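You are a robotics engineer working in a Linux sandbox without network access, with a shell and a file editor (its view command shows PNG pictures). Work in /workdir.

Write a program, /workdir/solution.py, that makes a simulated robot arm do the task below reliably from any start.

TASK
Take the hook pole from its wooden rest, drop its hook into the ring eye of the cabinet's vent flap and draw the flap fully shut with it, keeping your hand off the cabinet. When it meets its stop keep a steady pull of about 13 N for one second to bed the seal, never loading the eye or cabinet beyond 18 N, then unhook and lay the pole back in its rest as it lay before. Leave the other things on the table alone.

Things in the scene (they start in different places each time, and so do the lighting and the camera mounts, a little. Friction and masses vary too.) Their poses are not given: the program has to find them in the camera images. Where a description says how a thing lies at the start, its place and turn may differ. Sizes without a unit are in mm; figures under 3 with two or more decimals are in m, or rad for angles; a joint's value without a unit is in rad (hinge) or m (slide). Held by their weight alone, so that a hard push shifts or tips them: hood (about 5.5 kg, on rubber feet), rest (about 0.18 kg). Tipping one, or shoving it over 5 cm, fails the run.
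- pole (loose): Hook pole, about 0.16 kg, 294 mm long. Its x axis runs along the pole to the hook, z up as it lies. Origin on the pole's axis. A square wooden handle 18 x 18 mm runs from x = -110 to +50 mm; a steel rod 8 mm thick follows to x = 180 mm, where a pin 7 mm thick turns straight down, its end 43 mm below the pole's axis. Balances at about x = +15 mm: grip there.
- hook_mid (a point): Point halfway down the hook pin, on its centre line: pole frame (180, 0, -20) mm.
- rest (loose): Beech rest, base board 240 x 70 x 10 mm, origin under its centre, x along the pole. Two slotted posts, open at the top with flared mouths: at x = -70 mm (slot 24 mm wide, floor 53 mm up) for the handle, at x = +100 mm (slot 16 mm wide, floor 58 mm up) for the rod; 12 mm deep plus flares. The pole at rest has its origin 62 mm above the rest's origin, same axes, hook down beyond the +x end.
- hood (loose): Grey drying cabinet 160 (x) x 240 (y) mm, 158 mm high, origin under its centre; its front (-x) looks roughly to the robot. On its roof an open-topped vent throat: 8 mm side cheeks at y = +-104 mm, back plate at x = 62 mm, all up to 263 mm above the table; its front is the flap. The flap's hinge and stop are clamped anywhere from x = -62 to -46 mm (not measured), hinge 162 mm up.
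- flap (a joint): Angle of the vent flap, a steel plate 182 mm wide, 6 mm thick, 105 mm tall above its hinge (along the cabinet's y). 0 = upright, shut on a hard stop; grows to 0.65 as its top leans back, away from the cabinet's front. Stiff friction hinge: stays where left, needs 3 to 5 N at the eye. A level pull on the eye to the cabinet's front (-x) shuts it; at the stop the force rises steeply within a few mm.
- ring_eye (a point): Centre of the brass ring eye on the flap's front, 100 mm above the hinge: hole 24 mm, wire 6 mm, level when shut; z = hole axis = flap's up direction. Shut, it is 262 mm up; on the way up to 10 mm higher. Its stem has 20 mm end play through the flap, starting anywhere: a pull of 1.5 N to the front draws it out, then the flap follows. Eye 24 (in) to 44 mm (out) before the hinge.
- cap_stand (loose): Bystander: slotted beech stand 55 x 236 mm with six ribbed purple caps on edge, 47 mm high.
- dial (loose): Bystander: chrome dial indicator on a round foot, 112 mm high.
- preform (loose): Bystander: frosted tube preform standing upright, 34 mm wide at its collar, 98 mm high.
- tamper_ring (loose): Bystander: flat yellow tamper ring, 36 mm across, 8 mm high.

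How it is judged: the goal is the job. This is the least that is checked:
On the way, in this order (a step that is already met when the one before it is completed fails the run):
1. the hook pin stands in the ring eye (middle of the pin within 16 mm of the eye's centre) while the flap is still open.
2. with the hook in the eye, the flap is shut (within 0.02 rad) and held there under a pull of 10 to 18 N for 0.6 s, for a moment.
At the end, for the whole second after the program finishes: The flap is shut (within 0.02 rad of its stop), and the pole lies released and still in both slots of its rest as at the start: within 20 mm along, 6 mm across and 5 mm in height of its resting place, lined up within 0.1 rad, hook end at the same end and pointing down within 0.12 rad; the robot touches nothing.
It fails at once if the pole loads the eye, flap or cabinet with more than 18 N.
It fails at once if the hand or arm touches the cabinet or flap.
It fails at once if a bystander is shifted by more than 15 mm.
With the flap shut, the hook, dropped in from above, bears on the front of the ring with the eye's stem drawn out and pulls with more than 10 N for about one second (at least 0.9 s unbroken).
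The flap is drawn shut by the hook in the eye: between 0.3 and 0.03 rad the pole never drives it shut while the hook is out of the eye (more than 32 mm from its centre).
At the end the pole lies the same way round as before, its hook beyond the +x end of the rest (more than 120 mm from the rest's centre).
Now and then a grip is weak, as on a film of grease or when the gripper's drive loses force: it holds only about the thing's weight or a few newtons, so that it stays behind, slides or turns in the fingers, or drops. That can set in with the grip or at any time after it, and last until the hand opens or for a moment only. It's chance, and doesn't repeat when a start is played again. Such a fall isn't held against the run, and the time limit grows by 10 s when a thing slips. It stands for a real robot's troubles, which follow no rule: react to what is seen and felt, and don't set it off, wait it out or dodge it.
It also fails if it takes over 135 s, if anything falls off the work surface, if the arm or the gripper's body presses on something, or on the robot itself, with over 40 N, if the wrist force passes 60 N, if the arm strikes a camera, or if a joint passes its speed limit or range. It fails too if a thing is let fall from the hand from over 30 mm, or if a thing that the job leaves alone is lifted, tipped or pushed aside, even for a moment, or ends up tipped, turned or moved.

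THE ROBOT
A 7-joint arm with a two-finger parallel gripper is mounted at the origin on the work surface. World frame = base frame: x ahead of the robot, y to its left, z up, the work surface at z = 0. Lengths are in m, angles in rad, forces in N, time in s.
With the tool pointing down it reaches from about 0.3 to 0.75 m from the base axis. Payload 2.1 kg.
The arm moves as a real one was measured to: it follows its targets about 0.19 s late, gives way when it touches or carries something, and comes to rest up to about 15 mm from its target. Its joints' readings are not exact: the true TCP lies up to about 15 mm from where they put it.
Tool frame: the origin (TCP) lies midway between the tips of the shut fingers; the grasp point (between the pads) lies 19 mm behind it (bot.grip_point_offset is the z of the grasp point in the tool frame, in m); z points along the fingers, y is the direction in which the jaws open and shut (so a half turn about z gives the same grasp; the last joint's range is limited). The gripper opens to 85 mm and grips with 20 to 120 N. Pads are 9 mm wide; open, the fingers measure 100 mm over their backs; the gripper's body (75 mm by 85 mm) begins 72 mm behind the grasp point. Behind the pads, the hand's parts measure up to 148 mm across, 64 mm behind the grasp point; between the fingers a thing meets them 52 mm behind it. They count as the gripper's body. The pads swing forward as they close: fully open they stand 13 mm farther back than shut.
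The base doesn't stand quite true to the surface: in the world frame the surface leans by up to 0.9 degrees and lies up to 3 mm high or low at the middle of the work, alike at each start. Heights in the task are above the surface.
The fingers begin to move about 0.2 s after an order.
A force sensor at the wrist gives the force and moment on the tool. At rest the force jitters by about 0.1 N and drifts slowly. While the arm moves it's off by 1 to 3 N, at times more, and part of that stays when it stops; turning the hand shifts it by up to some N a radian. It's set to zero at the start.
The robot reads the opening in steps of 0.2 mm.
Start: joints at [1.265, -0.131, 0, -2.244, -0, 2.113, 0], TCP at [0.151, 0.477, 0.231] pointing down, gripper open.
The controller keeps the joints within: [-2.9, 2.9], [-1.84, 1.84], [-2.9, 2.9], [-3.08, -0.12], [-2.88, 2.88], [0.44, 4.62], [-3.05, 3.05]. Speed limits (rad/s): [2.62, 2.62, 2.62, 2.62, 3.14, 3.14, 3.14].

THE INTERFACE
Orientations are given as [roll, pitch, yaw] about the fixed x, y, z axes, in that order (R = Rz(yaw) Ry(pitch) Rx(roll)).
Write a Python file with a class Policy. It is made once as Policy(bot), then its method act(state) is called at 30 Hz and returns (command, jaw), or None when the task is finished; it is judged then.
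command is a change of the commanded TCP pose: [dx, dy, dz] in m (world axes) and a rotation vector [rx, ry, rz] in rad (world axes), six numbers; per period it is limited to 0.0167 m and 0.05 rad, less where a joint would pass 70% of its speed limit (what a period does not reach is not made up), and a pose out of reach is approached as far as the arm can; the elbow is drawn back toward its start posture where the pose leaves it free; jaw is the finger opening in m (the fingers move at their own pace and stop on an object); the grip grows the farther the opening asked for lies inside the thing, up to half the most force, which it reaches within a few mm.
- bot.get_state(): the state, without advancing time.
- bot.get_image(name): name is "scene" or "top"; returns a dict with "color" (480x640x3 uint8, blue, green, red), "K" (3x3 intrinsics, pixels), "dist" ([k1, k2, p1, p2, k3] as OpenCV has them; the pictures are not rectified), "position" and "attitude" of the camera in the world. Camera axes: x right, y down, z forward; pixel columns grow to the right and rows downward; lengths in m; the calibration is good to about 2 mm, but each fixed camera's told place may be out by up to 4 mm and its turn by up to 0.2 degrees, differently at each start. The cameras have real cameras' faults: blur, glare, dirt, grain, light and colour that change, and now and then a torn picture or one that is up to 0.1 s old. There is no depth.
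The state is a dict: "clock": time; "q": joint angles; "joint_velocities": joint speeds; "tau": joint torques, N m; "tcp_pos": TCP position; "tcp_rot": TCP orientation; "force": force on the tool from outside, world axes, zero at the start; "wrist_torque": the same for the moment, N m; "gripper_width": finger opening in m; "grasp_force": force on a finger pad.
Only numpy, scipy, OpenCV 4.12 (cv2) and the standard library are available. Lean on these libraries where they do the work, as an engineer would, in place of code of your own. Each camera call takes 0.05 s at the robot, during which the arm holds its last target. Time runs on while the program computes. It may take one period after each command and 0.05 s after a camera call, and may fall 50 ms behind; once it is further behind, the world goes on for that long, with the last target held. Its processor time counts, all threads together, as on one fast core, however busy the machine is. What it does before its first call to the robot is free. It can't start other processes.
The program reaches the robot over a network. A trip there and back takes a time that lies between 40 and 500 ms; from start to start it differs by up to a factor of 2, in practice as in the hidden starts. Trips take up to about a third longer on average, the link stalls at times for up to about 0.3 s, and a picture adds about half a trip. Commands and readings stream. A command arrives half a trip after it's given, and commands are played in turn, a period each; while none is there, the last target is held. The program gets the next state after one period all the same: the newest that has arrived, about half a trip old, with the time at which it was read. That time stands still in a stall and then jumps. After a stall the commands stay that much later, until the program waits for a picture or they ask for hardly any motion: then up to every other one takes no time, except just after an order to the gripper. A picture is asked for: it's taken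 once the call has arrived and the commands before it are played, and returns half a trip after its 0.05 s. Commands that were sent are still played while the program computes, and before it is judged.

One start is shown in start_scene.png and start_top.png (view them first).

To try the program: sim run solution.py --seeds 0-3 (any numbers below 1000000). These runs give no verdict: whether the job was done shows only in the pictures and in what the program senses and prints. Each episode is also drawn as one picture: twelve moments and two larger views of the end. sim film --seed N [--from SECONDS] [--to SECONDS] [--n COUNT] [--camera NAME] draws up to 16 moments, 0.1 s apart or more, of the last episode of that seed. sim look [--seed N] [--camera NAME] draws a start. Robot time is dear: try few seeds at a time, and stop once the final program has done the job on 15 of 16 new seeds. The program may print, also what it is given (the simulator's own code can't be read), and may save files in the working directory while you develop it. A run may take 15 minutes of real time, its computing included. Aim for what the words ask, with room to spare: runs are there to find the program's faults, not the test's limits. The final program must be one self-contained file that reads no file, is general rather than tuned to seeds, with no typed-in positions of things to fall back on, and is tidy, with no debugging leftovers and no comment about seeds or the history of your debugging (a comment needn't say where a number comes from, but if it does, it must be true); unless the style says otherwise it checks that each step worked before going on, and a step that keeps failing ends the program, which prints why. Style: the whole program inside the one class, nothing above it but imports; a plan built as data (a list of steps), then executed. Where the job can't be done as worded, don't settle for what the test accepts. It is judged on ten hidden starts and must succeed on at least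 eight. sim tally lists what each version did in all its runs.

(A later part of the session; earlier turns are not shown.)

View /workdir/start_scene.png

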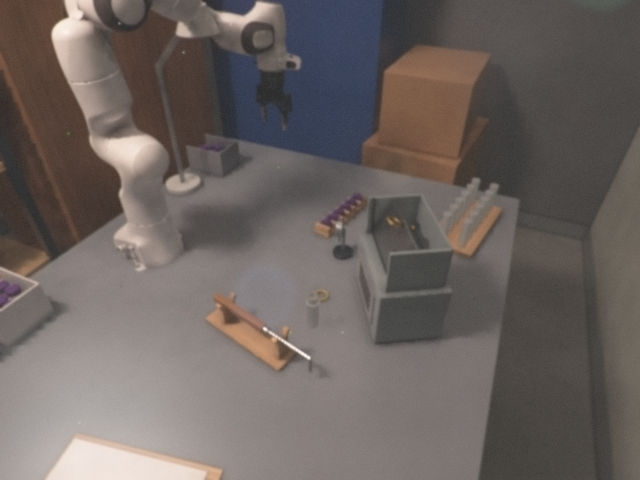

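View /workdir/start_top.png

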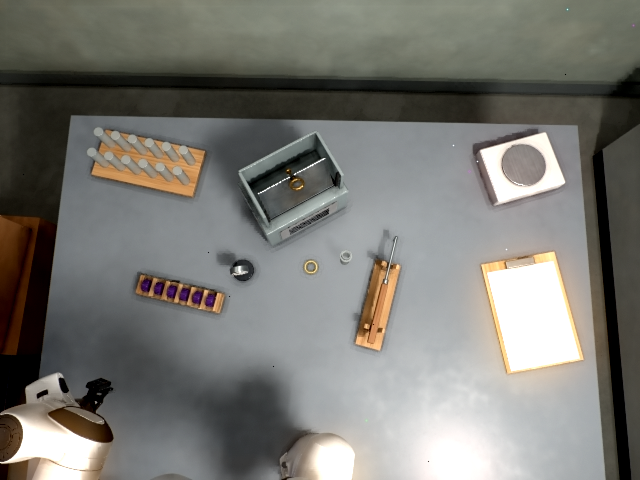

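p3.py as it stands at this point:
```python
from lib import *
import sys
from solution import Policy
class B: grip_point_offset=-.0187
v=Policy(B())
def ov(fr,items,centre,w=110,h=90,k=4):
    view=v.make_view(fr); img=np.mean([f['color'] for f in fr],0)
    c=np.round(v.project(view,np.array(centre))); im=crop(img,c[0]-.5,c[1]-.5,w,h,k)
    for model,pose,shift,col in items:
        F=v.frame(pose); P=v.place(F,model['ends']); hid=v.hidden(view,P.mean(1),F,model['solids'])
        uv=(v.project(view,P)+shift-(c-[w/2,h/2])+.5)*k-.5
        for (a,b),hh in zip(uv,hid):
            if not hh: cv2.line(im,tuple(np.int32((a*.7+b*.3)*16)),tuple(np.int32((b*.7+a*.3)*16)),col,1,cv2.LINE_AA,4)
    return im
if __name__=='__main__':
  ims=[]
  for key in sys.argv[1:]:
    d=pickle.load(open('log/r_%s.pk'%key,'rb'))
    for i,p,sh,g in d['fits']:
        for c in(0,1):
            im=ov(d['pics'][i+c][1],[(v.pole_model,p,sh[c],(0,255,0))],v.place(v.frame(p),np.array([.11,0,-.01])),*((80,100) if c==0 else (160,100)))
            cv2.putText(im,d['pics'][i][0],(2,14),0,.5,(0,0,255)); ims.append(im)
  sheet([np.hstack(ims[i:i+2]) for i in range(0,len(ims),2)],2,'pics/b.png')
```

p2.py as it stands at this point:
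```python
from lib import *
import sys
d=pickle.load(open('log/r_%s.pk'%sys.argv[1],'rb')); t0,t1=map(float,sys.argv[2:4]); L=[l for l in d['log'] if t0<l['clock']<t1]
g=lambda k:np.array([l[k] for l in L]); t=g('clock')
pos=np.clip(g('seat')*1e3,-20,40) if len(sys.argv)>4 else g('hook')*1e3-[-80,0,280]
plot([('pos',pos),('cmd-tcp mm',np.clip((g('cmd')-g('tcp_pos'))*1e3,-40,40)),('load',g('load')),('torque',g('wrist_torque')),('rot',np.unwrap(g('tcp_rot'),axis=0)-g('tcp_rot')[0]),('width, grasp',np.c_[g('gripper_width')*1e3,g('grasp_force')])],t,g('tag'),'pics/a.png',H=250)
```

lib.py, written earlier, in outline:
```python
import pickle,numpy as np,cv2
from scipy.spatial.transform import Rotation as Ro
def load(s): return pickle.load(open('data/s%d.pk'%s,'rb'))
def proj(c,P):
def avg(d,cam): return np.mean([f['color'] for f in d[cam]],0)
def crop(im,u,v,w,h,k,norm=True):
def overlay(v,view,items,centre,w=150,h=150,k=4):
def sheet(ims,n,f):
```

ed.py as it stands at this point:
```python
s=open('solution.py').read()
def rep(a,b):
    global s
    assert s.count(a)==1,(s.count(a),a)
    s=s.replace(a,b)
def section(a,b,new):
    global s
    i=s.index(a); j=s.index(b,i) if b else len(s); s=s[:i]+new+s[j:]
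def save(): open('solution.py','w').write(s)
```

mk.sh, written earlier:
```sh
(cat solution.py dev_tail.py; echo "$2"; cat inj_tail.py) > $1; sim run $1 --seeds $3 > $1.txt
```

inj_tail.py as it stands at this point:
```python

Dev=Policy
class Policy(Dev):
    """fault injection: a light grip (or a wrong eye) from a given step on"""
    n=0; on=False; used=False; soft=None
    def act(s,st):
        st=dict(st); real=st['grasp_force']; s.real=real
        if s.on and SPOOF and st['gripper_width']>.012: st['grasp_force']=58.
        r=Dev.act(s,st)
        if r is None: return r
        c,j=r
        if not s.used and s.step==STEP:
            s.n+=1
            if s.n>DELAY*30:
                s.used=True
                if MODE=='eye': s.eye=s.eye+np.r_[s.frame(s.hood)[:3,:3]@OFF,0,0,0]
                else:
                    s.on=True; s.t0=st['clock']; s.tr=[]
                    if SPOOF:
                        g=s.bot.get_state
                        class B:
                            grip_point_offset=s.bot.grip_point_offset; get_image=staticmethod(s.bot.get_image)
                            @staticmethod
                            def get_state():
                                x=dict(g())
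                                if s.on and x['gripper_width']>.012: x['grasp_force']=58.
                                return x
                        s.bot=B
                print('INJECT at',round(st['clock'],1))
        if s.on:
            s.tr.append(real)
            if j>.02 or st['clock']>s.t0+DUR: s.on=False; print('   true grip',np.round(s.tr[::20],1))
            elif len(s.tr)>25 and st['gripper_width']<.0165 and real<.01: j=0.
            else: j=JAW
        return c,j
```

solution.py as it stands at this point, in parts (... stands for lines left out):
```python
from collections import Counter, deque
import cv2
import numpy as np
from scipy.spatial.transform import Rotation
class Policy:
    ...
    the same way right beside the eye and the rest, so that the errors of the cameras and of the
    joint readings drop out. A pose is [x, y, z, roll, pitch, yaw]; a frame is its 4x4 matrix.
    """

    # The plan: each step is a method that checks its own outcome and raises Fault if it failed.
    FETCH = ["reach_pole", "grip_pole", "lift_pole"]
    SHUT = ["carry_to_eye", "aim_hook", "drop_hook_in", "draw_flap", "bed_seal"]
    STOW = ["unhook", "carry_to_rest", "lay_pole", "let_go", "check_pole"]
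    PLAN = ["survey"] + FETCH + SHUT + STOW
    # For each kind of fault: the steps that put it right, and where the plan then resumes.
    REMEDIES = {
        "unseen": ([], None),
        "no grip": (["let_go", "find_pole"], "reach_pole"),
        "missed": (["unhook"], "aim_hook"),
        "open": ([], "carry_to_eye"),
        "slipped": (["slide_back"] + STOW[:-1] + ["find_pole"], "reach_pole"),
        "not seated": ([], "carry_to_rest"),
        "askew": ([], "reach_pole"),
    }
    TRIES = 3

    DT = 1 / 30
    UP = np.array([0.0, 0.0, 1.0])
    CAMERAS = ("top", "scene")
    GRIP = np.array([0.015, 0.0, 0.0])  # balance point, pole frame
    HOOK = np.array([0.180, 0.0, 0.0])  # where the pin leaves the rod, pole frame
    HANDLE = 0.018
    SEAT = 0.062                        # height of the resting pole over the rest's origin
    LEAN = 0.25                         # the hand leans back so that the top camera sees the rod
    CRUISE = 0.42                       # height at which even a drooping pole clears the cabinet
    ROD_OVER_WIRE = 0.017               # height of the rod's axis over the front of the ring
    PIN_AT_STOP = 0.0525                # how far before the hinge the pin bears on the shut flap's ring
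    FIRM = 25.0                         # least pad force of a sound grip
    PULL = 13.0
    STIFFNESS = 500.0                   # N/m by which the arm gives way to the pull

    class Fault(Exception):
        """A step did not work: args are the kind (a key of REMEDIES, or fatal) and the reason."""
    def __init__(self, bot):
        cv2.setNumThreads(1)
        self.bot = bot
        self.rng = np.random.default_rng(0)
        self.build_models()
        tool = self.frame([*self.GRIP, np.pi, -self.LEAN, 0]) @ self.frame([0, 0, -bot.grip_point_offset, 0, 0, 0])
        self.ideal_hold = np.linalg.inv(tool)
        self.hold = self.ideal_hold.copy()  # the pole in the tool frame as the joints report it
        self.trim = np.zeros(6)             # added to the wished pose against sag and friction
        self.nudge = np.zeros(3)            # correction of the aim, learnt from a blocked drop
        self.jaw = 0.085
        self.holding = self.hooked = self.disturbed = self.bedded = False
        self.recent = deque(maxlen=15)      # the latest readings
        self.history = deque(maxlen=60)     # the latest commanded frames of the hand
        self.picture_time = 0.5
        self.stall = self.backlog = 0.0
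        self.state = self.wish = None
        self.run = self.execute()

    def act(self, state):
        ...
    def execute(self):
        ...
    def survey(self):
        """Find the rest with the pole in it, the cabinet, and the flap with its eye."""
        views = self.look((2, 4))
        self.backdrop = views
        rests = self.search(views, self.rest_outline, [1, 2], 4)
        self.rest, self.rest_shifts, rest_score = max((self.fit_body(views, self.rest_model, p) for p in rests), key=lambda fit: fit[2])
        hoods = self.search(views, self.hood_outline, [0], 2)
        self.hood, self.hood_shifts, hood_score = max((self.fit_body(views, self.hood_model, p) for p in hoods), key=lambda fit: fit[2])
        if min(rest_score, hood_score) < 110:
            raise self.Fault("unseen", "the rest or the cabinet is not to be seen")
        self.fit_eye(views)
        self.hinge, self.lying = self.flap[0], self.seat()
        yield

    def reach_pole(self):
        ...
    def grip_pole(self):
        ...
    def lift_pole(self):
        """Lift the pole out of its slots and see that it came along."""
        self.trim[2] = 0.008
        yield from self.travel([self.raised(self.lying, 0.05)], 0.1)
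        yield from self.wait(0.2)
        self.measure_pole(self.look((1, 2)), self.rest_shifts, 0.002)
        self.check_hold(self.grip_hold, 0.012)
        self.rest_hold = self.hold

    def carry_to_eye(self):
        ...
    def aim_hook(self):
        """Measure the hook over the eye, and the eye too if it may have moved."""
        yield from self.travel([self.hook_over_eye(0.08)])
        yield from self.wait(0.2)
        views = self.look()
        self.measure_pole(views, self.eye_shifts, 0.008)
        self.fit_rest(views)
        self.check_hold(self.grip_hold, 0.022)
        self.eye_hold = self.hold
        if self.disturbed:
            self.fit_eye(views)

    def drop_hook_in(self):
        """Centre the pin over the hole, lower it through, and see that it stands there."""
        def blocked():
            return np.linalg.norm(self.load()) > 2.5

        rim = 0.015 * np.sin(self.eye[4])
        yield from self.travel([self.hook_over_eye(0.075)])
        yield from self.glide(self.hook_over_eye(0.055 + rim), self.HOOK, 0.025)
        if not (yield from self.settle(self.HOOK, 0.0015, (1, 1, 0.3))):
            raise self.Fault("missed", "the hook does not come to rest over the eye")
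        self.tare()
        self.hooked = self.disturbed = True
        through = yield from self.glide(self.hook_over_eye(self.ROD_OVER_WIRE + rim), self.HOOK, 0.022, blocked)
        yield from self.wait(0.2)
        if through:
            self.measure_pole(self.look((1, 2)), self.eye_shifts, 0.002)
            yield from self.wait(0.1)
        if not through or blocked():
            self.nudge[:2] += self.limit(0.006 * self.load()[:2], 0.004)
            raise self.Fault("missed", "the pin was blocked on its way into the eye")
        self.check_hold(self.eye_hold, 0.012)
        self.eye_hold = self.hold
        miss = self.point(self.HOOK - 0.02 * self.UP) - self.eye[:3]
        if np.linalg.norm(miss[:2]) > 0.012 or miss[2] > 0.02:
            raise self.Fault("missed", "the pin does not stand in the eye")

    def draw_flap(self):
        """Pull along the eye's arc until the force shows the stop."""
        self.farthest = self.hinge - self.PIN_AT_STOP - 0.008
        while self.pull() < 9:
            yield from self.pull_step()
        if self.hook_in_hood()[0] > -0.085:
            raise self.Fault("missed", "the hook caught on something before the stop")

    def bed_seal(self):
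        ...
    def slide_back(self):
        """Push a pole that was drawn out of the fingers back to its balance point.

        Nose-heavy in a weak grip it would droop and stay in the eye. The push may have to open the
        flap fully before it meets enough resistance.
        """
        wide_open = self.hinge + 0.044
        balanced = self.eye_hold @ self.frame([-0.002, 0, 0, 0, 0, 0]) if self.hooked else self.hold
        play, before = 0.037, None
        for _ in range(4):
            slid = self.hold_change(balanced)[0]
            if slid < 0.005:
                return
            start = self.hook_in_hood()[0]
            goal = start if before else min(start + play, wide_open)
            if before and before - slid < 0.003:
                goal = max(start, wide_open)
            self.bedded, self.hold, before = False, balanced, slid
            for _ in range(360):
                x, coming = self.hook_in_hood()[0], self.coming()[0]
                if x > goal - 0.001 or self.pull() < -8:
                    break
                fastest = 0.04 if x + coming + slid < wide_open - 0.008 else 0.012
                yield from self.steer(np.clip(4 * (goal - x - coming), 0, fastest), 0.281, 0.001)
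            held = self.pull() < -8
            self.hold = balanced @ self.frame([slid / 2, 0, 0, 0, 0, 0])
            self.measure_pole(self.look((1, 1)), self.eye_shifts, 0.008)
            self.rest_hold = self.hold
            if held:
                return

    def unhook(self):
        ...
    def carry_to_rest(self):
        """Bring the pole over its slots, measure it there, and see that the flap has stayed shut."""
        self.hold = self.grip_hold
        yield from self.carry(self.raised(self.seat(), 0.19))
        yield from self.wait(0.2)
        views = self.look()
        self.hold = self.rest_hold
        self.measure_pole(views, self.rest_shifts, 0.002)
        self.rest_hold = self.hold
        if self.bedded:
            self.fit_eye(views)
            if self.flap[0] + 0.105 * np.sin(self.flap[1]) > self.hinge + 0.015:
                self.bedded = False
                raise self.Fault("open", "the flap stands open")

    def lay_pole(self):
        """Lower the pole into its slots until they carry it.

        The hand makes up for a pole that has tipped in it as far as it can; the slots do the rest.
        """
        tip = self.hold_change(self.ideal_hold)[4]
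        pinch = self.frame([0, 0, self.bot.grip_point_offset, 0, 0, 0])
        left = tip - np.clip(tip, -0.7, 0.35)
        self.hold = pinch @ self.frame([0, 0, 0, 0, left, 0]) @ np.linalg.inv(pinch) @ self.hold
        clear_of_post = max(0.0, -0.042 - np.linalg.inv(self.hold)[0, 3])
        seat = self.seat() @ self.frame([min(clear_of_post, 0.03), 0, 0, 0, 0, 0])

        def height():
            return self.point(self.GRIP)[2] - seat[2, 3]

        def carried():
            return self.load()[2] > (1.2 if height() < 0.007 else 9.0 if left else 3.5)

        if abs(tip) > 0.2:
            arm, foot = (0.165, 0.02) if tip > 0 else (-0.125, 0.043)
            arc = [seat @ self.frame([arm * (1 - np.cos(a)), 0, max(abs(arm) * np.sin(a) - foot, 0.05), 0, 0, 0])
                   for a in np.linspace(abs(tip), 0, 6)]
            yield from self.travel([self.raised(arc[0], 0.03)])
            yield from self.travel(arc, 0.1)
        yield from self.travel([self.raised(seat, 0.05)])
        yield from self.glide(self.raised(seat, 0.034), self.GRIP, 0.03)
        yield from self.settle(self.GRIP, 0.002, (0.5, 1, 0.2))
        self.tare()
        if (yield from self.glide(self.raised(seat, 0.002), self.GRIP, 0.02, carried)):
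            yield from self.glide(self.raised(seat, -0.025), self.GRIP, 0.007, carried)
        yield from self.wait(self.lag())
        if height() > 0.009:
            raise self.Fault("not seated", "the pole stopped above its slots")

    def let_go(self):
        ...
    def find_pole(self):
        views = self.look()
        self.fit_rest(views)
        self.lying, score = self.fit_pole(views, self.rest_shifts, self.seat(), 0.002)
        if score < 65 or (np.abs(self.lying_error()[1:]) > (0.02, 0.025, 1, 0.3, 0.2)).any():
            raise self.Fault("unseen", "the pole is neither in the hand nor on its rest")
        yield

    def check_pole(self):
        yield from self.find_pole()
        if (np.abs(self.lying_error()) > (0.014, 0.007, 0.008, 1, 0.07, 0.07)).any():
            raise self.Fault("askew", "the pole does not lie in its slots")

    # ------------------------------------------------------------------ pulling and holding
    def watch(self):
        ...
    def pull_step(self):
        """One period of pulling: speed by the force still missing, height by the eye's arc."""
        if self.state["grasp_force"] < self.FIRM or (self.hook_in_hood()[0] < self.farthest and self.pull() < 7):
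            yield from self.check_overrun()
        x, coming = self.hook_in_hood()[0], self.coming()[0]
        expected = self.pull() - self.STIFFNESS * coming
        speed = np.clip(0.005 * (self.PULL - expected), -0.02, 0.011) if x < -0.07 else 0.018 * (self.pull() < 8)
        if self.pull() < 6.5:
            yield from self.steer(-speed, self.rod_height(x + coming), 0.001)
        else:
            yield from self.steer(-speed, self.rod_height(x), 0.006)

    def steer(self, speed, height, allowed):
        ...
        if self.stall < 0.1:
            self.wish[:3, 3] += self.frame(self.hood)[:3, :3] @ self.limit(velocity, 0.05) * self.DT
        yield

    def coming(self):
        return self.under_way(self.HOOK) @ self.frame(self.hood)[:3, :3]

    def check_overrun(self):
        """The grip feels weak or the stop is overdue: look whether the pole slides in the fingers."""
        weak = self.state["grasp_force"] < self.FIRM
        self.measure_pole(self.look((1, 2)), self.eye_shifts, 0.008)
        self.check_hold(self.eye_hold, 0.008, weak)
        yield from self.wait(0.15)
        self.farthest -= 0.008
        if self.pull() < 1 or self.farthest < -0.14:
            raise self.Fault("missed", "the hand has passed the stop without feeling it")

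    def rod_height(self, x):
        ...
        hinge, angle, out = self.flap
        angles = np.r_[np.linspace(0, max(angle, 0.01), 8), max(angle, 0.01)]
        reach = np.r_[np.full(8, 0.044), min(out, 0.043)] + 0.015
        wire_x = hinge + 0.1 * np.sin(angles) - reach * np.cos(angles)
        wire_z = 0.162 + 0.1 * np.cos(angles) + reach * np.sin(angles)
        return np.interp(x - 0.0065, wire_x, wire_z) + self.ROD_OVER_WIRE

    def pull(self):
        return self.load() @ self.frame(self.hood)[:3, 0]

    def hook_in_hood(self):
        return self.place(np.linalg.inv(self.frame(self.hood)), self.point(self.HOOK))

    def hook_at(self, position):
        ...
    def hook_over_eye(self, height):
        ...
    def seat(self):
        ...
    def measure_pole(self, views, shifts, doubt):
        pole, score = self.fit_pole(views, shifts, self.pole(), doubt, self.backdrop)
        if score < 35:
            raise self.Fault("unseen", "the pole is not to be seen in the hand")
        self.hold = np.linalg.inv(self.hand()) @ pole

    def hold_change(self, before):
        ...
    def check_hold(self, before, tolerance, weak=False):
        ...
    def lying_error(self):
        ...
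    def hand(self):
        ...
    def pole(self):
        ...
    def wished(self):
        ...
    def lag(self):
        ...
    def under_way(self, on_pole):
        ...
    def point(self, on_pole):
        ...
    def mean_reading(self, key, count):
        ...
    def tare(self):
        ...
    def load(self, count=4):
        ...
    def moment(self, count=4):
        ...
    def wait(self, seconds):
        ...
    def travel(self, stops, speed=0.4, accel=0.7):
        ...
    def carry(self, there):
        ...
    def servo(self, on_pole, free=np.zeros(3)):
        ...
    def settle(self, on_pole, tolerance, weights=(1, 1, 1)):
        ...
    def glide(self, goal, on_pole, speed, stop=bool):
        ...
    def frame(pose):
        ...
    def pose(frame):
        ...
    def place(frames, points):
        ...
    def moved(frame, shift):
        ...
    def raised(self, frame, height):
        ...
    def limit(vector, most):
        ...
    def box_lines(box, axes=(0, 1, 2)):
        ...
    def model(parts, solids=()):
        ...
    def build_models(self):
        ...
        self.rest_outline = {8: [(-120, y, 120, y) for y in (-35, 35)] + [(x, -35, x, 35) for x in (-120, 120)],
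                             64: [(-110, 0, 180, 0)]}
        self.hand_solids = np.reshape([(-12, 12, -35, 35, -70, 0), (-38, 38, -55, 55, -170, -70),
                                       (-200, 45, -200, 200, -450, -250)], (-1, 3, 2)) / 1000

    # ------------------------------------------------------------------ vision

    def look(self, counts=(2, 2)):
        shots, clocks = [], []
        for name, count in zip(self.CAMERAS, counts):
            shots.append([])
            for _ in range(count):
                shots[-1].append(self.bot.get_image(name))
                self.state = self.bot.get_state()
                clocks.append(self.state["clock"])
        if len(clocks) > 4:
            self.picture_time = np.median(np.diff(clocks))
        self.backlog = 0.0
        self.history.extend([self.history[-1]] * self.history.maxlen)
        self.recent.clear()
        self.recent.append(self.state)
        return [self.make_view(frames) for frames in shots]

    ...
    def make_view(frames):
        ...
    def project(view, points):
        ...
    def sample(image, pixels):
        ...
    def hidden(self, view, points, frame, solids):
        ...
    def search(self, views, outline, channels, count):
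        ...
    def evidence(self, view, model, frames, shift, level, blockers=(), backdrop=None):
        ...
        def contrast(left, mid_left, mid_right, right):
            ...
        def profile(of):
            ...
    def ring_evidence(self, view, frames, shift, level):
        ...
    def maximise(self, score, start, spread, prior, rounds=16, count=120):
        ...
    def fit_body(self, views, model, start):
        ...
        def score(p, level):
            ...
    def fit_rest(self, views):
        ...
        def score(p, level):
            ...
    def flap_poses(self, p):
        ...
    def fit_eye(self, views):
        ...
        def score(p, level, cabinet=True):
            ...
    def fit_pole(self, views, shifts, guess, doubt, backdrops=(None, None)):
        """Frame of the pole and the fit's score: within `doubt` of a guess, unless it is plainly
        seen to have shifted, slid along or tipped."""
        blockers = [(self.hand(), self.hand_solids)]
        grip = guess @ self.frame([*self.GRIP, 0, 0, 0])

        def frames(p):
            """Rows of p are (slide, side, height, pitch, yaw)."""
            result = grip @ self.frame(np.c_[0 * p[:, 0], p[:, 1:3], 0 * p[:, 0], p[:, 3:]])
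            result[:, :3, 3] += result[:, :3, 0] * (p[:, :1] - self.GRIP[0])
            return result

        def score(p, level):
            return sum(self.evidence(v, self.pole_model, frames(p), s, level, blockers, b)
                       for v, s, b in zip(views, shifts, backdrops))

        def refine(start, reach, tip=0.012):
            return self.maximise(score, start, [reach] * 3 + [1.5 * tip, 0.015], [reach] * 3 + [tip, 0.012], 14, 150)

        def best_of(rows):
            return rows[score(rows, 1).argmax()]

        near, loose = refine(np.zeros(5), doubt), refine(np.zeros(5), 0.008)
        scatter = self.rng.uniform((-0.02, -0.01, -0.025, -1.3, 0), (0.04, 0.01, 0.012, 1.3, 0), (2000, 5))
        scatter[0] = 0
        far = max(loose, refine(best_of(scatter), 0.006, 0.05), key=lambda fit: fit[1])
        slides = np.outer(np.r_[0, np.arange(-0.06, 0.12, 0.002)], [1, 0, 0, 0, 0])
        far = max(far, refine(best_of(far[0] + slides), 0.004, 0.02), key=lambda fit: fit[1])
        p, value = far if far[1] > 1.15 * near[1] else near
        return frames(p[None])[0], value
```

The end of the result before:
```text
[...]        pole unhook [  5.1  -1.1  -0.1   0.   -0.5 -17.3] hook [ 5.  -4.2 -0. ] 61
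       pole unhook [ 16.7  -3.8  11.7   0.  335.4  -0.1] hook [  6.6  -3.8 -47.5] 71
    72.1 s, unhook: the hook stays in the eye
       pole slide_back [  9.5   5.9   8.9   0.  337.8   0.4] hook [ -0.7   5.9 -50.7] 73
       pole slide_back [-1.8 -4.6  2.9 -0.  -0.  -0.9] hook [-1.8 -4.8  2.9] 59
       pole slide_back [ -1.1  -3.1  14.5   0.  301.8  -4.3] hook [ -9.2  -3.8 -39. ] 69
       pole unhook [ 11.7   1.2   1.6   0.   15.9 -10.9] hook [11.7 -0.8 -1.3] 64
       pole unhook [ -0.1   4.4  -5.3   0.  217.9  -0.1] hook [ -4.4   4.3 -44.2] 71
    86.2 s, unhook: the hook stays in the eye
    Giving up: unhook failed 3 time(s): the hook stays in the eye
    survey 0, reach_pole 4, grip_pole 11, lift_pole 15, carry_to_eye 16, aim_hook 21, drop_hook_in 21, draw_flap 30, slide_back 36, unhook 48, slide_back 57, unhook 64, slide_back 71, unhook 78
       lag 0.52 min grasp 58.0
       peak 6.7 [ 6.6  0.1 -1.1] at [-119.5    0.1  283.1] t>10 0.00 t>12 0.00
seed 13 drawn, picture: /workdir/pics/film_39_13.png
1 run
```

```bash
cd /workdir; python3 - <<'E'
import pickle
d=pickle.load(open('log/r_24315.pk','rb')); d['fits']=d['fits'][3:9]; pickle.dump(d,open('log/r_tmp.pk','wb'))
E
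python3 p3.py tmp; rm log/r_tmp.pk; python3 p2.py 24315 30 60
```

View /workdir/pics/b.png

View /workdir/pics/a.png

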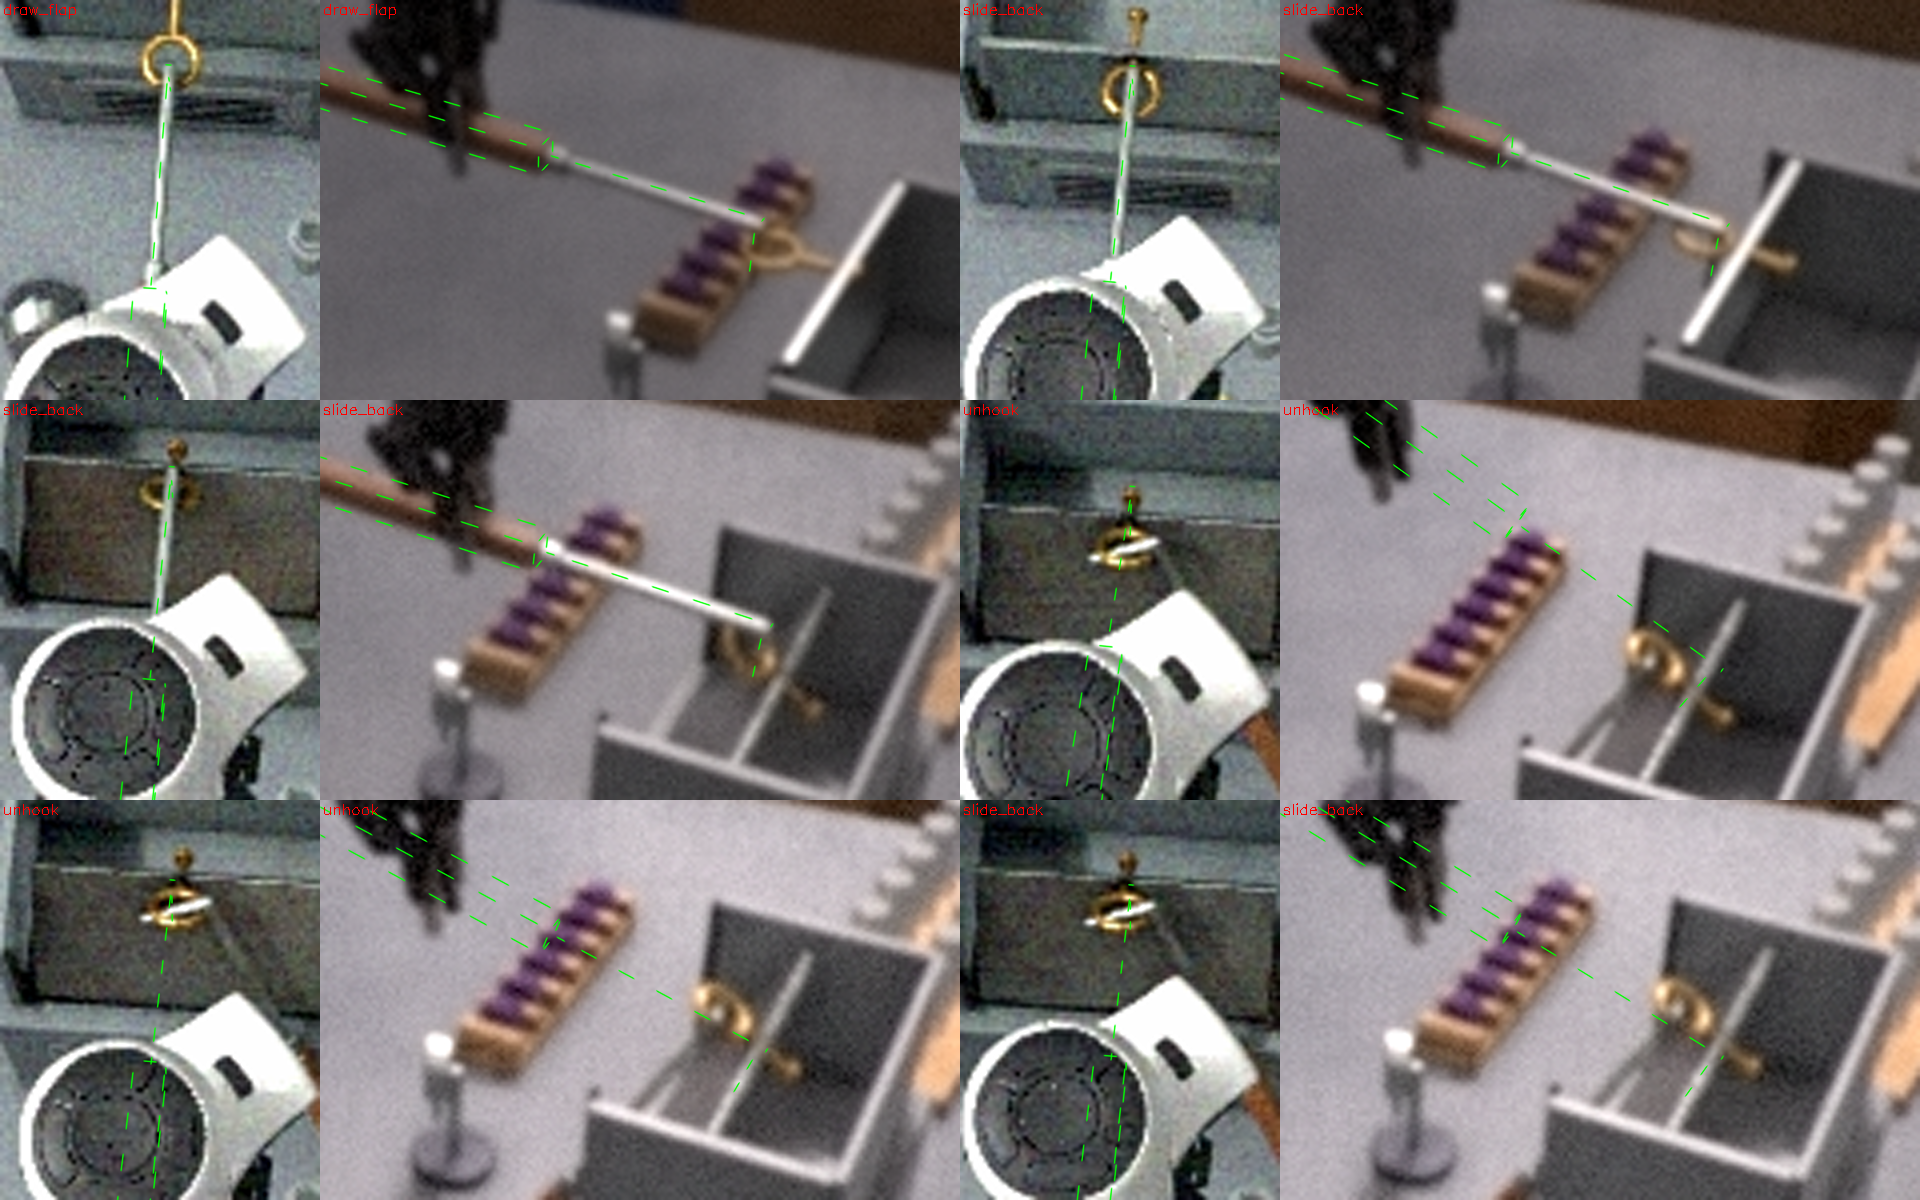

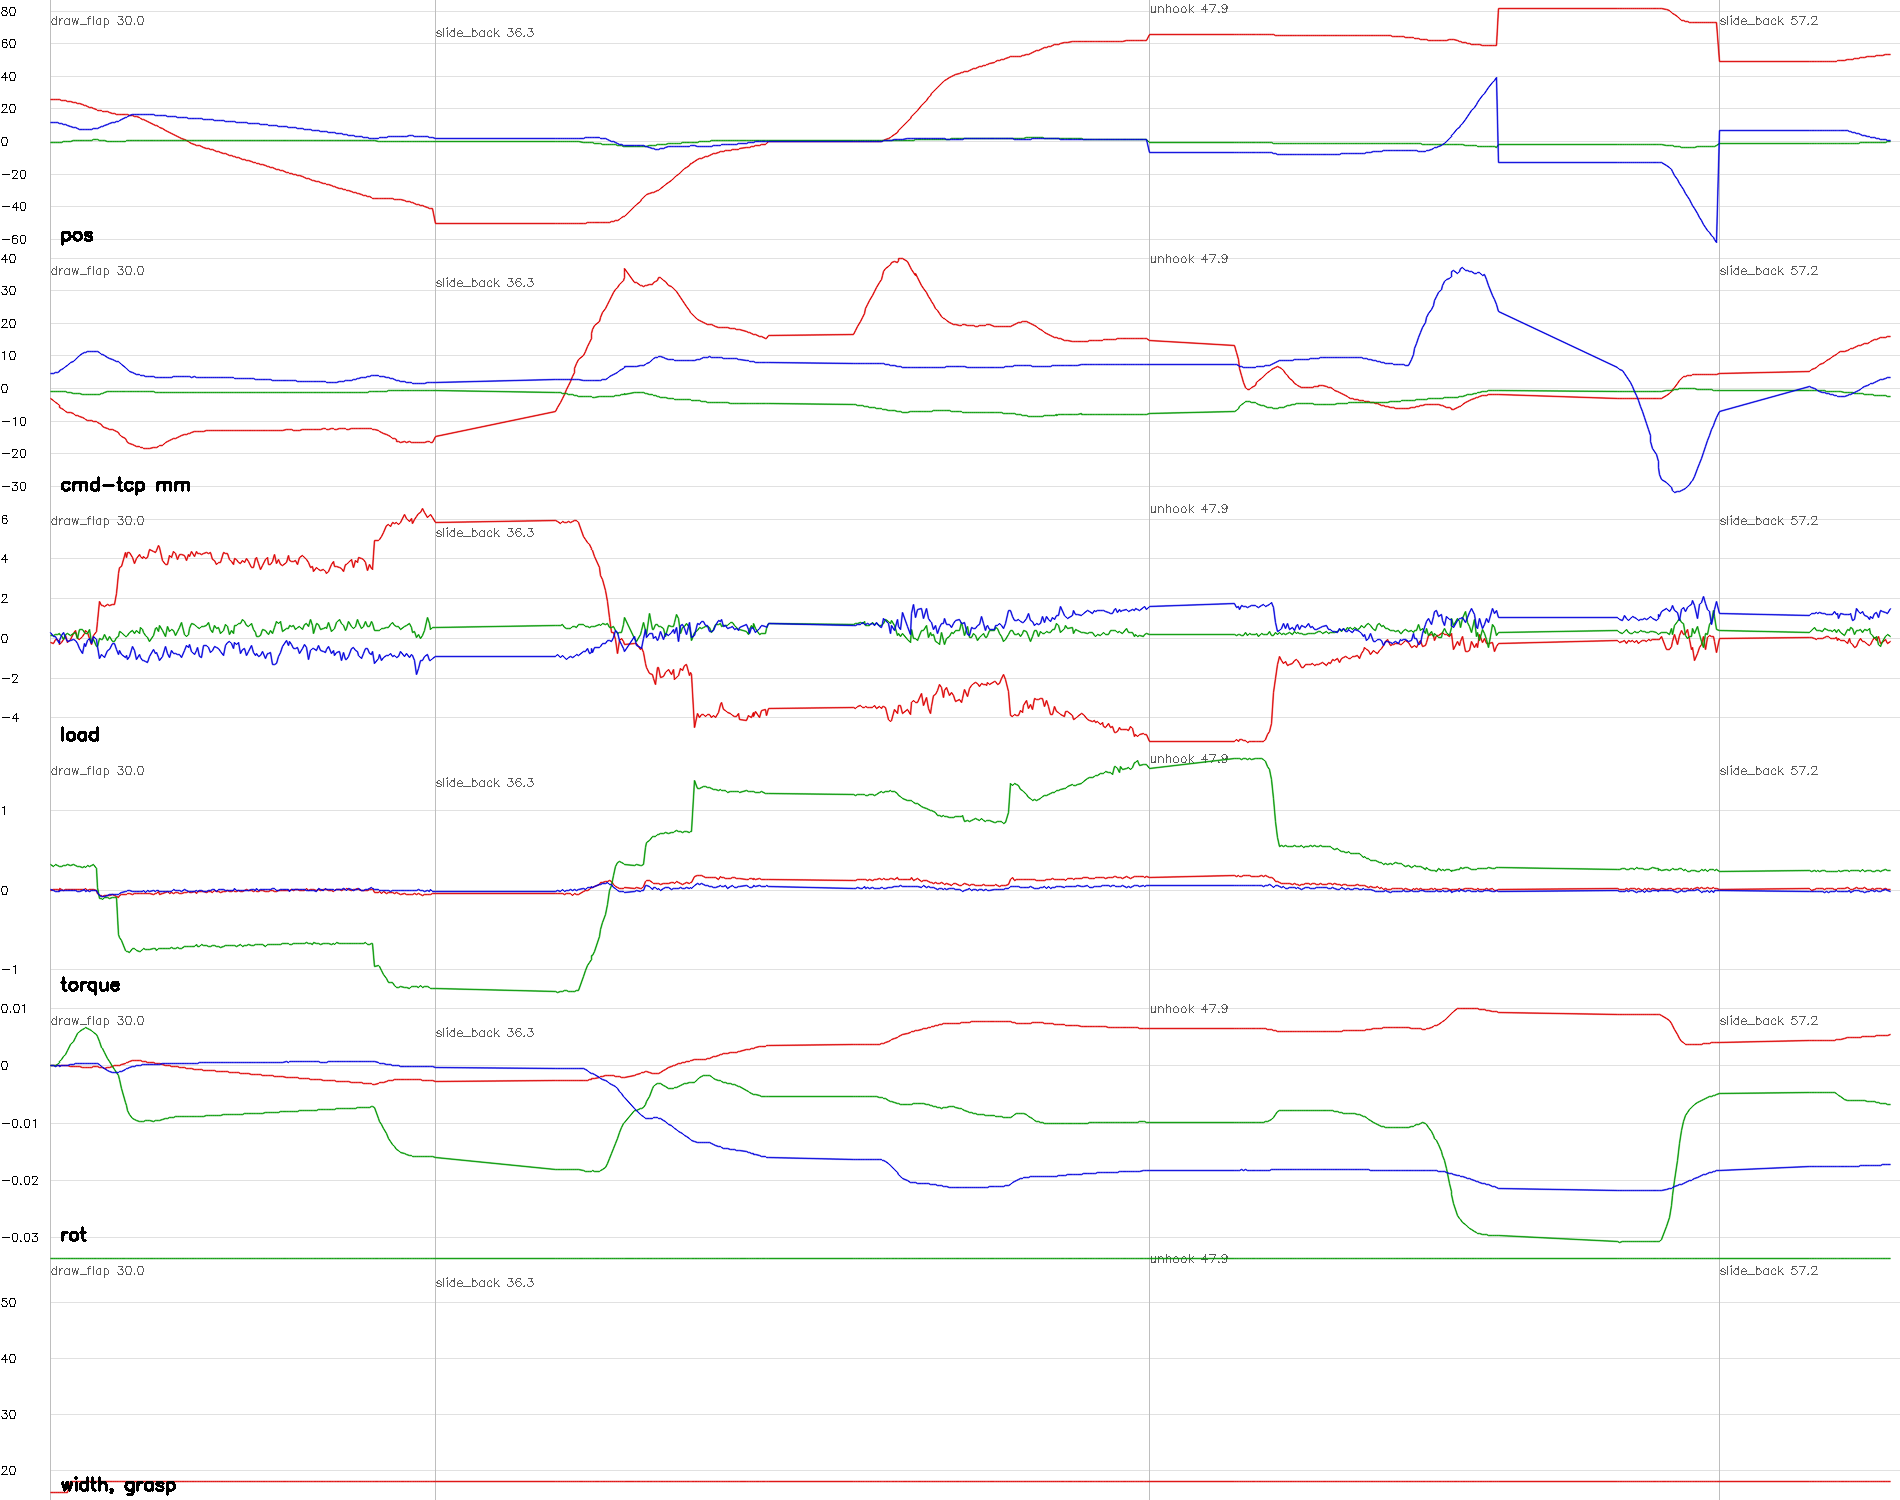

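```bash
cd /workdir; cat > t7.py <<'E'
from lib import *
import glob,sys
np.set_printoptions(suppress=True,precision=0,linewidth=200)
src=open('solution.py').read()
class B: grip_point_offset=-.0187
s=src.replace("        far = max(loose, refine(best_of(scatter), 0.006, 0.05), key=lambda fit: fit[1])","        far=loose; sc2=scatter[np.abs(scatter[:,3])>.2]; self.tp=refine(best_of(sc2), 0.006, 0.05); self.nr=near; self.lo=loose")
n={}; exec(s,n); v=n['Policy'](B())
for f in sorted(glob.glob('log/r_*.pk')):
    d=pickle.load(open(f,'rb')); I=d['info']; p=d['pics']
    if f[6:11] in('24315','45000','27026'): continue
    V=lambda i:[v.make_view(p[i][1]),v.make_view(p[i+1][1])]
    bg=V(0); v.rest=I['rest']; o=[]
    for i,pose,sh,g in d['fits'][:5]:
        v.state=p[i][2]; W=V(i); t=p[i][0]
        v.fit_pole(W,sh,v.frame(pose),.002,(None,None) if t=='check_pole' else bg)
        o.append('%s %d/%d/%d'%(t[:4],v.nr[1],v.lo[1],v.tp[1] if abs(v.tp[0][3])>.12 else -1))
        if t=='aim_hook':
            F,sc=v.fit_pole(W,I['rest_shifts'],v.seat(),.002); o.append('(empty %d/%d)'%(v.nr[1],sc))
    print(f[6:11],' '.join(o))
E
python3 t7.py
```

```text
14232 lift 121/126/-1 aim_ 150/153/-1 (empty 43/58) drop 146/146/-1 carr 112/112/69 chec 116/116/49
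25785 lift 80/79/62 aim_ 127/127/107 (empty 80/109) drop 100/98/-1 carr 85/83/69 chec 118/119/50
26443 lift 157/156/117 aim_ 168/168/-1 (empty 72/132) drop 169/169/-1 carr 159/159/34 chec 155/155/62
29707 lift 117/117/87 aim_ 195/195/-1 (empty 52/62) drop 180/180/-1 carr 111/112/10 chec 118/118/60
38755 lift 126/126/90 aim_ 206/206/-1 (empty 51/83) drop 182/182/-1 carr 130/130/95 chec 157/157/57
39483 lift 100/104/55 aim_ 133/133/89 (empty 22/56) drop 125/125/97 carr 109/108/95 chec 134/133/66
40873 lift 126/126/90 aim_ 148/148/18 (empty 42/58) drop 136/136/-1 carr 130/133/95 chec 139/139/-1
41712 lift 118/118/49 aim_ 192/192/-1 (empty 23/60) drop 188/188/-1 carr 117/117/109 chec 120/120/45
41828 lift 107/108/53 aim_ 161/161/-1 (empty 33/51) drop 162/162/-1 carr 107/108/58 chec 131/132/86
43772 lift 99/100/19 aim_ 149/152/128 (empty 83/111) drop 139/139/124 carr 93/93/62 chec 122/122/44
55395 lift 100/101/50 aim_ 150/150/-1 (empty 82/123) drop 118/118/-1 carr 68/67/30 chec 117/117/47
69372 lift 118/118/-1 aim_ 156/156/-1 (empty 29/47) drop 145/144/-1 carr 119/119/96 chec 133/133/56
72062 lift 124/124/68 aim_ 175/175/-1 (empty 44/67) drop 163/163/-1 aim_ 174/174/-1 (empty 43/67) drop 162/160/-1
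72858 lift 129/129/101 aim_ 173/173/-1 (empty 51/76) drop 166/167/-1 carr 131/131/62 chec 135/135/49
75721 lift 74/72/44 aim_ 134/134/-1 (empty 43/62) drop 118/119/-1 carr 71/71/63 chec 103/103/55
79273 lift 117/117/-1 aim_ 168/168/124 (empty 92/126) drop 152/152/115 carr 114/114/50 chec 130/130/-1
84825 lift 91/91/13 aim_ 136/137/-1 (empty 79/130) drop 124/125/92 carr 90/90/23 chec 117/117/34
92471 lift 121/121/-1 aim_ 139/139/-1 (empty 64/112) drop 132/133/37 carr 120/121/53 chec 139/139/-1
```

```bash
cd /workdir; python3 - <<'E'
from ed import *
section("        near, loose = refine","        return frames(p[None])",'''        def better(fit, other, margin):
            return other if other[1] > margin * fit[1] else fit

        near = refine(np.zeros(5), doubt)
        scatter = self.rng.uniform((-0.02, -0.01, -0.025, -1.4, 0), (0.04, 0.01, 0.012, 1.4, 0), (2000, 5))
        scatter[0] = 0
        far = better(better(near, refine(np.zeros(5), 0.008), 1), refine(best_of(scatter), 0.006, 0.05), 1.35)
        slides = np.outer(np.r_[0, np.arange(-0.06, 0.12, 0.002)], [1, 0, 0, 0, 0])
        p, value = better(near, better(far, refine(best_of(far[0] + slides), 0.004, 0.02), 1.03), 1.15)
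''')
rep("score < 35","score < 45")
rep("        if score < 65 or (","""        at_start = sum(self.evidence(v, self.pole_model, self.first_seat[None], s, 0, [(self.hand(), self.hand_solids)])
                       for v, s in zip(self.backdrop, self.rest_shifts))
        if score < 0.55 * at_start or (""")
rep("self.hinge, self.lying = self.flap[0], self.seat()","self.hinge = self.flap[0]\n        self.first_seat = self.lying = self.seat()")
rep('''        tool = self.frame([*self.GRIP, np.pi, -self.LEAN, 0]) @ self.frame([0, 0, -bot.grip_point_offset, 0, 0, 0])
''','''        tool = self.frame([*self.GRIP, np.pi, -self.LEAN, 0]) @ self.frame([0, 0, self.BITE - bot.grip_point_offset, 0, 0, 0])
''')
rep("    HANDLE = 0.018\n","    HANDLE = 0.018\n    BITE = 0.006                        # the handle lies this far behind the middle of the pads\n")
rep("self.frame([0, 0, self.bot.grip_point_offset, 0, 0, 0])\n        left","self.frame([0, 0, self.bot.grip_point_offset - self.BITE, 0, 0, 0])\n        left")
rep('''        self.farthest = self.hinge - self.PIN_AT_STOP - 0.008
''','''        self.taut = self.wire_path()[0][-2] + 0.0065 - 0.007
        self.farthest = self.hinge - self.PIN_AT_STOP - 0.008
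''')
section('''        if self.state["grasp_force"] < self.FIRM or (self.hook''',"        x, coming = self.hook_in_hood()[0], self.coming()[0]\n        expected","        yield from self.check_sliding()\n")
section("    def check_overrun","    def pull(self)",'''    def check_sliding(self):
        """If the grip feels weak, the flap too light or the stop overdue, look whether the pole slides."""
        x, weak = self.hook_in_hood()[0], self.state["grasp_force"] < self.FIRM
        light, overdue = x < self.taut and self.pull() < 2.5, x < self.farthest and self.pull() < 7
        if not (weak or light or overdue):
            return
        self.measure_pole(self.look(), self.eye_shifts, 0.008)
        self.check_hold(self.eye_hold, 0.008, weak)
        yield from self.wait(0.15)
        self.taut = self.hook_in_hood()[0] - 0.015
        self.farthest -= 0.008 * overdue
        if self.pull() < 0.7 or self.farthest < -0.14:
            raise self.Fault("missed", "the hook finds no hold in the eye")

    def wire_path(self):
        """The x and z through which the ring's front goes, from the stop back to where it was seen."""
        hinge, angle, out = self.flap
        angles = max(angle, 0.01) * np.r_[np.linspace(0, 1, 8), 1]
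        reach = np.r_[np.full(8, 0.044), min(out, 0.043)] + 0.015
        return (hinge + 0.1 * np.sin(angles) - reach * np.cos(angles),
                0.162 + 0.1 * np.cos(angles) + reach * np.sin(angles))

    def rod_height(self, x):
        """Height of the rod over the cabinet's foot when the pin, at x, bears on the ring's front."""
        return np.interp(x - self.PIN_TO_WIRE, *self.wire_path()) + self.ROD_OVER_WIRE

''')
rep("+ 0.0065 - 0.007","+ self.PIN_TO_WIRE - 0.007")
rep("    PIN_AT_STOP","    PIN_TO_WIRE = 0.0065                # between their centre lines when they touch\n    PIN_AT_STOP")
rep("def look(self, counts=(2, 2)):","def look(self, counts=(1, 2)):")
import ed
ed.s=ed.s.replace("self.look((1, 2))","self.look()")
rep("        views = self.look()\n        self.measure_pole(views, self.eye_shifts, 0.008)","        views = self.look((2, 2))\n        self.measure_pole(views, self.eye_shifts, 0.008)")
save()
t=open('inj_tail.py').read()
t=t.replace("        r=Dev.act(s,st)\n","        r=Dev.act(s,st)\n        if 'SHIFT' in globals() and len(s.log)==1: s.lying=s.lying@s.frame([SHIFT,0,0,0,0,0]); s.sh=1\n        if s.holding and getattr(s,'sh',0): s.sh=0; s.lying=s.seat(); s.hold=s.grip_hold=s.rest_hold=s.hold@s.frame([-SHIFT,0,0,0,0,0])\n")
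open('inj_tail.py','w').write(t)
E
bash mk.sh i1.py "MODE='weak';STEP='carry_to_eye';DELAY=.5;DUR=99;JAW=.0179;SPOOF=False" 14 &
bash mk.sh i2.py "MODE='weak';STEP='grip_pole';DELAY=0;DUR=0;JAW=.019;SPOOF=False
STEP='lift_pole';DUR=1.0;JAW=.0195" 15 &
bash mk.sh i3.py "MODE='eye';STEP='drop_hook_in';DELAY=0;OFF=np.array([0,.014,0]);SPOOF=False" 17 &
bash mk.sh i4.py "MODE='weak';STEP='carry_to_rest';DELAY=1;DUR=99;JAW=.0179;SPOOF=True;SHIFT=-.018" 19 & wait; grep -hv "printed\|drawn" i[1-4].py.txt
```

```text
seed 14: ran (94.63 s, 4.78 s of it while the program computed)
  peaks (forces smoothed over 0.04 s; joint_speed as a share of its limit): {'wrist_N': 13.88, 'joint_speed': 0.42}
    key 22062
       eye [633.4 -16.8 266.7   0.  567.8 335.5] [-55.6 567.8  40.3]
       pole lift_pole [  0.4  -0.9   0.4   0.  -13.3   8.7] hook [0.4 0.7 2.8] 121
    INJECT at 19.2
       pole aim_hook [ 0.2  3.3  0.3 -0.   8.  -2.3] hook [ 0.2  2.9 -1.1] 189
    24.7 s, aim_hook: the grip is weak
       pole carry_to_rest [ 0.2  2.3 -2.1  0.   8.6 -0.2] hook [ 0.2  2.3 -3.6] 119
       true grip [58.4 21.   8.3  8.3  8.3  8.3  8.3  8.3  8.3  8.3  8.3  8.3  8.3  8.3  8.3  8.3  5.8  3.8  4.1]
       rest moved [  3.    2.3   0.    0.    0.  -22.4]
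       pole find_pole [-2.8 -3.  -2.5  0.  10.5 -4.3] hook [-2.8 -3.8 -4.4] 114
       pole lift_pole [-0.1  3.3 -0.9  0.   1.5 -3. ] hook [-0.1  2.8 -1.1] 101
       pole aim_hook [  2.8  -4.2   4.7  -0.  -16.9   8.5] hook [ 2.7 -2.7  7.7] 201
       rest moved [ 1.  -3.   0.   0.   0.  10.5]
       pole drop_hook_in [ 0.5 -0.2 -0.3 -0.  -2.   0.6] hook [ 0.5 -0.1  0.1] 181
       pole unhook [-0.3 -0.1  0.4  0.   0.2 10.5] hook [-0.3  1.8  0.3] 170
       pole carry_to_rest [  1.4  -0.6   0.8   0.  -11.7   2.3] hook [ 1.4 -0.1  2.9] 124
       eye [575.4 -37.5 262.    0.   33.7 339.9] [-61.3  33.7  39.4]
       pole check_pole [ 0.8 -4.1 -1.4  0.   4.6 -1.9] hook [ 0.8 -4.4 -2.3] 124
    Done: the flap is shut and bedded, and the pole is back in its rest.
    survey 0, reach_pole 6, grip_pole 11, lift_pole 15, carry_to_eye 16, aim_hook 22, carry_to_rest 22, lay_pole 28, let_go 37, find_pole 38, reach_pole 41, grip_pole 44, lift_pole 48, carry_to_eye 49, aim_hook 55, drop_hook_in 55, draw_flap 64, bed_seal 71, unhook 72, carry_to_rest 75, lay_pole 80, let_go 89, check_pole 90
       lag 0.65 min grasp 3.69962677359581
       peak 13.9 [13.5 -1.3 -3.3] at [-107.5   -0.3  285.2] t>10 1.84 t>12 1.43
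1 run
seed 15: ran (72.83 s, 4.23 s of it while the program computed)
  peaks (forces smoothed over 0.04 s; joint_speed as a share of its limit): {'wrist_N': 13.97, 'joint_speed': 0.6}
    key 71288
       eye [ 600.5  102.9  263.4   -0.   562.9 -191.4] [-56.2 562.9  32.1]
    INJECT at 16.6
       pole lift_pole [  8.   -2.  -25.4   0.  226.3  12.8] hook [  3.4   0.3 -65.7] 92
    19.1 s, lift_pole: the pole has slipped in the fingers
       true grip [58.4 58.5]
    19.9 s, carry_to_rest: the pole has left the fingers
       rest moved [ -0.4   2.8   0.    0.    0.  -15. ]
       pole find_pole [  0.9   1.8   0.5   0.  -10.2   8. ] hook [0.9 3.2 2.3] 145
       pole lift_pole [ 0.2  0.7 -2.2  0.  10.2  8.5] hook [ 0.2  2.2 -4. ] 110
       pole aim_hook [ -0.8 -10.2   3.8  -0.   12.9  -8.2] hook [ -0.8 -11.7   1.5] 157
       pole drop_hook_in [ 0.4 -0.8 -0.6 -0.   7.7 -4.7] hook [ 0.4 -1.7 -2. ] 149
       pole unhook [-0.  -0.7  1.3 -0.  -4.1  0.1] hook [-0.  -0.7  2. ] 174
       pole carry_to_rest [-0.1  0.7 -2.6 -0.   1.9 -0.8] hook [-0.1  0.6 -2.9] 140
       eye [ 533.9  114.6  264.    -0.    56.3 -178.4] [-59.4  56.3  43.9]
       pole check_pole [ 1.3 -1.7 -1.7  0.   0.   0.5] hook [ 1.3 -1.7 -1.7] 127
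    Done: the flap is shut and bedded, and the pole is back in its rest.
    survey 0, reach_pole 4, grip_pole 10, lift_pole 17, carry_to_rest 18, let_go 20, find_pole 21, reach_pole 23, grip_pole 26, lift_pole 30, carry_to_eye 31, aim_hook 36, drop_hook_in 36, draw_flap 44, bed_seal 51, unhook 52, carry_to_rest 55, lay_pole 60, let_go 68, check_pole 69
       lag 0.41 min grasp 0.0
       peak 13.5 [13.2  1.1 -2.6] at [-107.9   -1.2  285.9] t>10 1.60 t>12 1.22
1 run
seed 17: ran (63.05 s, 3.24 s of it while the program computed)
  peaks (forces smoothed over 0.04 s; joint_speed as a share of its limit): {'wrist_N': 14.05, 'joint_speed': 0.36}
    key 26624
       eye [620.5   1.  264.1   0.  448.4  40.9] [-57.7 448.4  34.6]
       pole lift_pole [ 1.8 -1.  -3.3  0.   7.2  3.4] hook [ 1.8 -0.4 -4.6] 121
       pole aim_hook [  4.   -5.4   3.2   0.  -13.7   6.5] hook [ 3.9 -4.2  5.7] 140
    INJECT at 23.9
       pole drop_hook_in [ -2.5  -0.5  -0.9  -0.   -3.3 -11.4] hook [-2.5 -2.6 -0.3] 136
       pole unhook [ 0.4  0.6 -0.1 -0.  -7.5  0.2] hook [0.4 0.7 1.3] 156
       pole carry_to_rest [ 1.3  0.6 -1.5 -0.   3.1  2.6] hook [ 1.3  1.1 -2.1] 117
       eye [562.9  -1.3 260.5   0.   30.1  40.8] [-57.4  30.1  48.8]
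       pole check_pole [ -0.8  -0.6   1.    0.  -10.3  -4.7] hook [-0.8 -1.4  2.9] 132
    Done: the flap is shut and bedded, and the pole is back in its rest.
    survey 0, reach_pole 5, grip_pole 11, lift_pole 17, carry_to_eye 18, aim_hook 24, drop_hook_in 24, draw_flap 33, bed_seal 39, unhook 40, carry_to_rest 43, lay_pole 48, let_go 58, check_pole 59
       lag 0.63 min grasp 58.32291684348341
       peak 14.0 [13.8 -0.4 -2. ] at [-113.6   -0.5  285.6] t>10 1.64 t>12 1.43
1 run
seed 19: ran (59.46 s, 3.59 s of it while the program computed)
  peaks (forces smoothed over 0.04 s; joint_speed as a share of its limit): {'wrist_N': 13.38, 'joint_speed': 0.43}
    key 26520
       eye [ 695.5   80.4  266.4   -0.   495.3 -600.1] [-57.  495.3  36.9]
       pole lift_pole [-0.1  1.8 -0.6 -0.   4.9  9.2] hook [-0.1  3.4 -1.5] 160
       pole aim_hook [  0.7 -14.    1.1   0.    8.5 -13.1] hook [  0.7 -16.3  -0.4] 181
       pole drop_hook_in [ 1.1 -0.6  0.   0.  -2.  -2.4] hook [ 1.1 -1.   0.4] 183
       pole unhook [ 0.9 -0.2  1.2 -0.   2.1 -4. ] hook [ 0.9 -0.9  0.8] 209
    INJECT at 41.4
       pole carry_to_rest [  -2.     2.9  -10.     0.  1009.7   11.5] hook [ -86.2    4.  -162.4] 98
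       eye [ 648.9  112.7  263.8   -0.    81.1 -603.4] [-66.4  81.1  40.5]
       true grip [59.   3.2  2.8  2.8  2.8  2.8  2.8  2.8  3.4  3.3  4.1  4.8  5.2  6.3  7.1  4.3  4.1  4.4]
       rest moved [8.  1.9 0.  0.  0.  4. ]
       pole check_pole [-8.9 -2.6 -0.5  0.  -2.6  1.4] hook [-8.9 -2.3 -0. ] 179
    Done: the flap is shut and bedded, and the pole is back in its rest.
    survey 0, reach_pole 4, grip_pole 10, lift_pole 13, carry_to_eye 14, aim_hook 20, drop_hook_in 20, draw_flap 28, bed_seal 35, unhook 37, carry_to_rest 39, lay_pole 44, let_go 55, check_pole 56
       lag 0.43 min grasp 58.0
       peak 13.0 [12.8  1.1 -2.5] at [-111.5   -0.1  284. ] t>10 2.12 t>12 1.22
1 run
```

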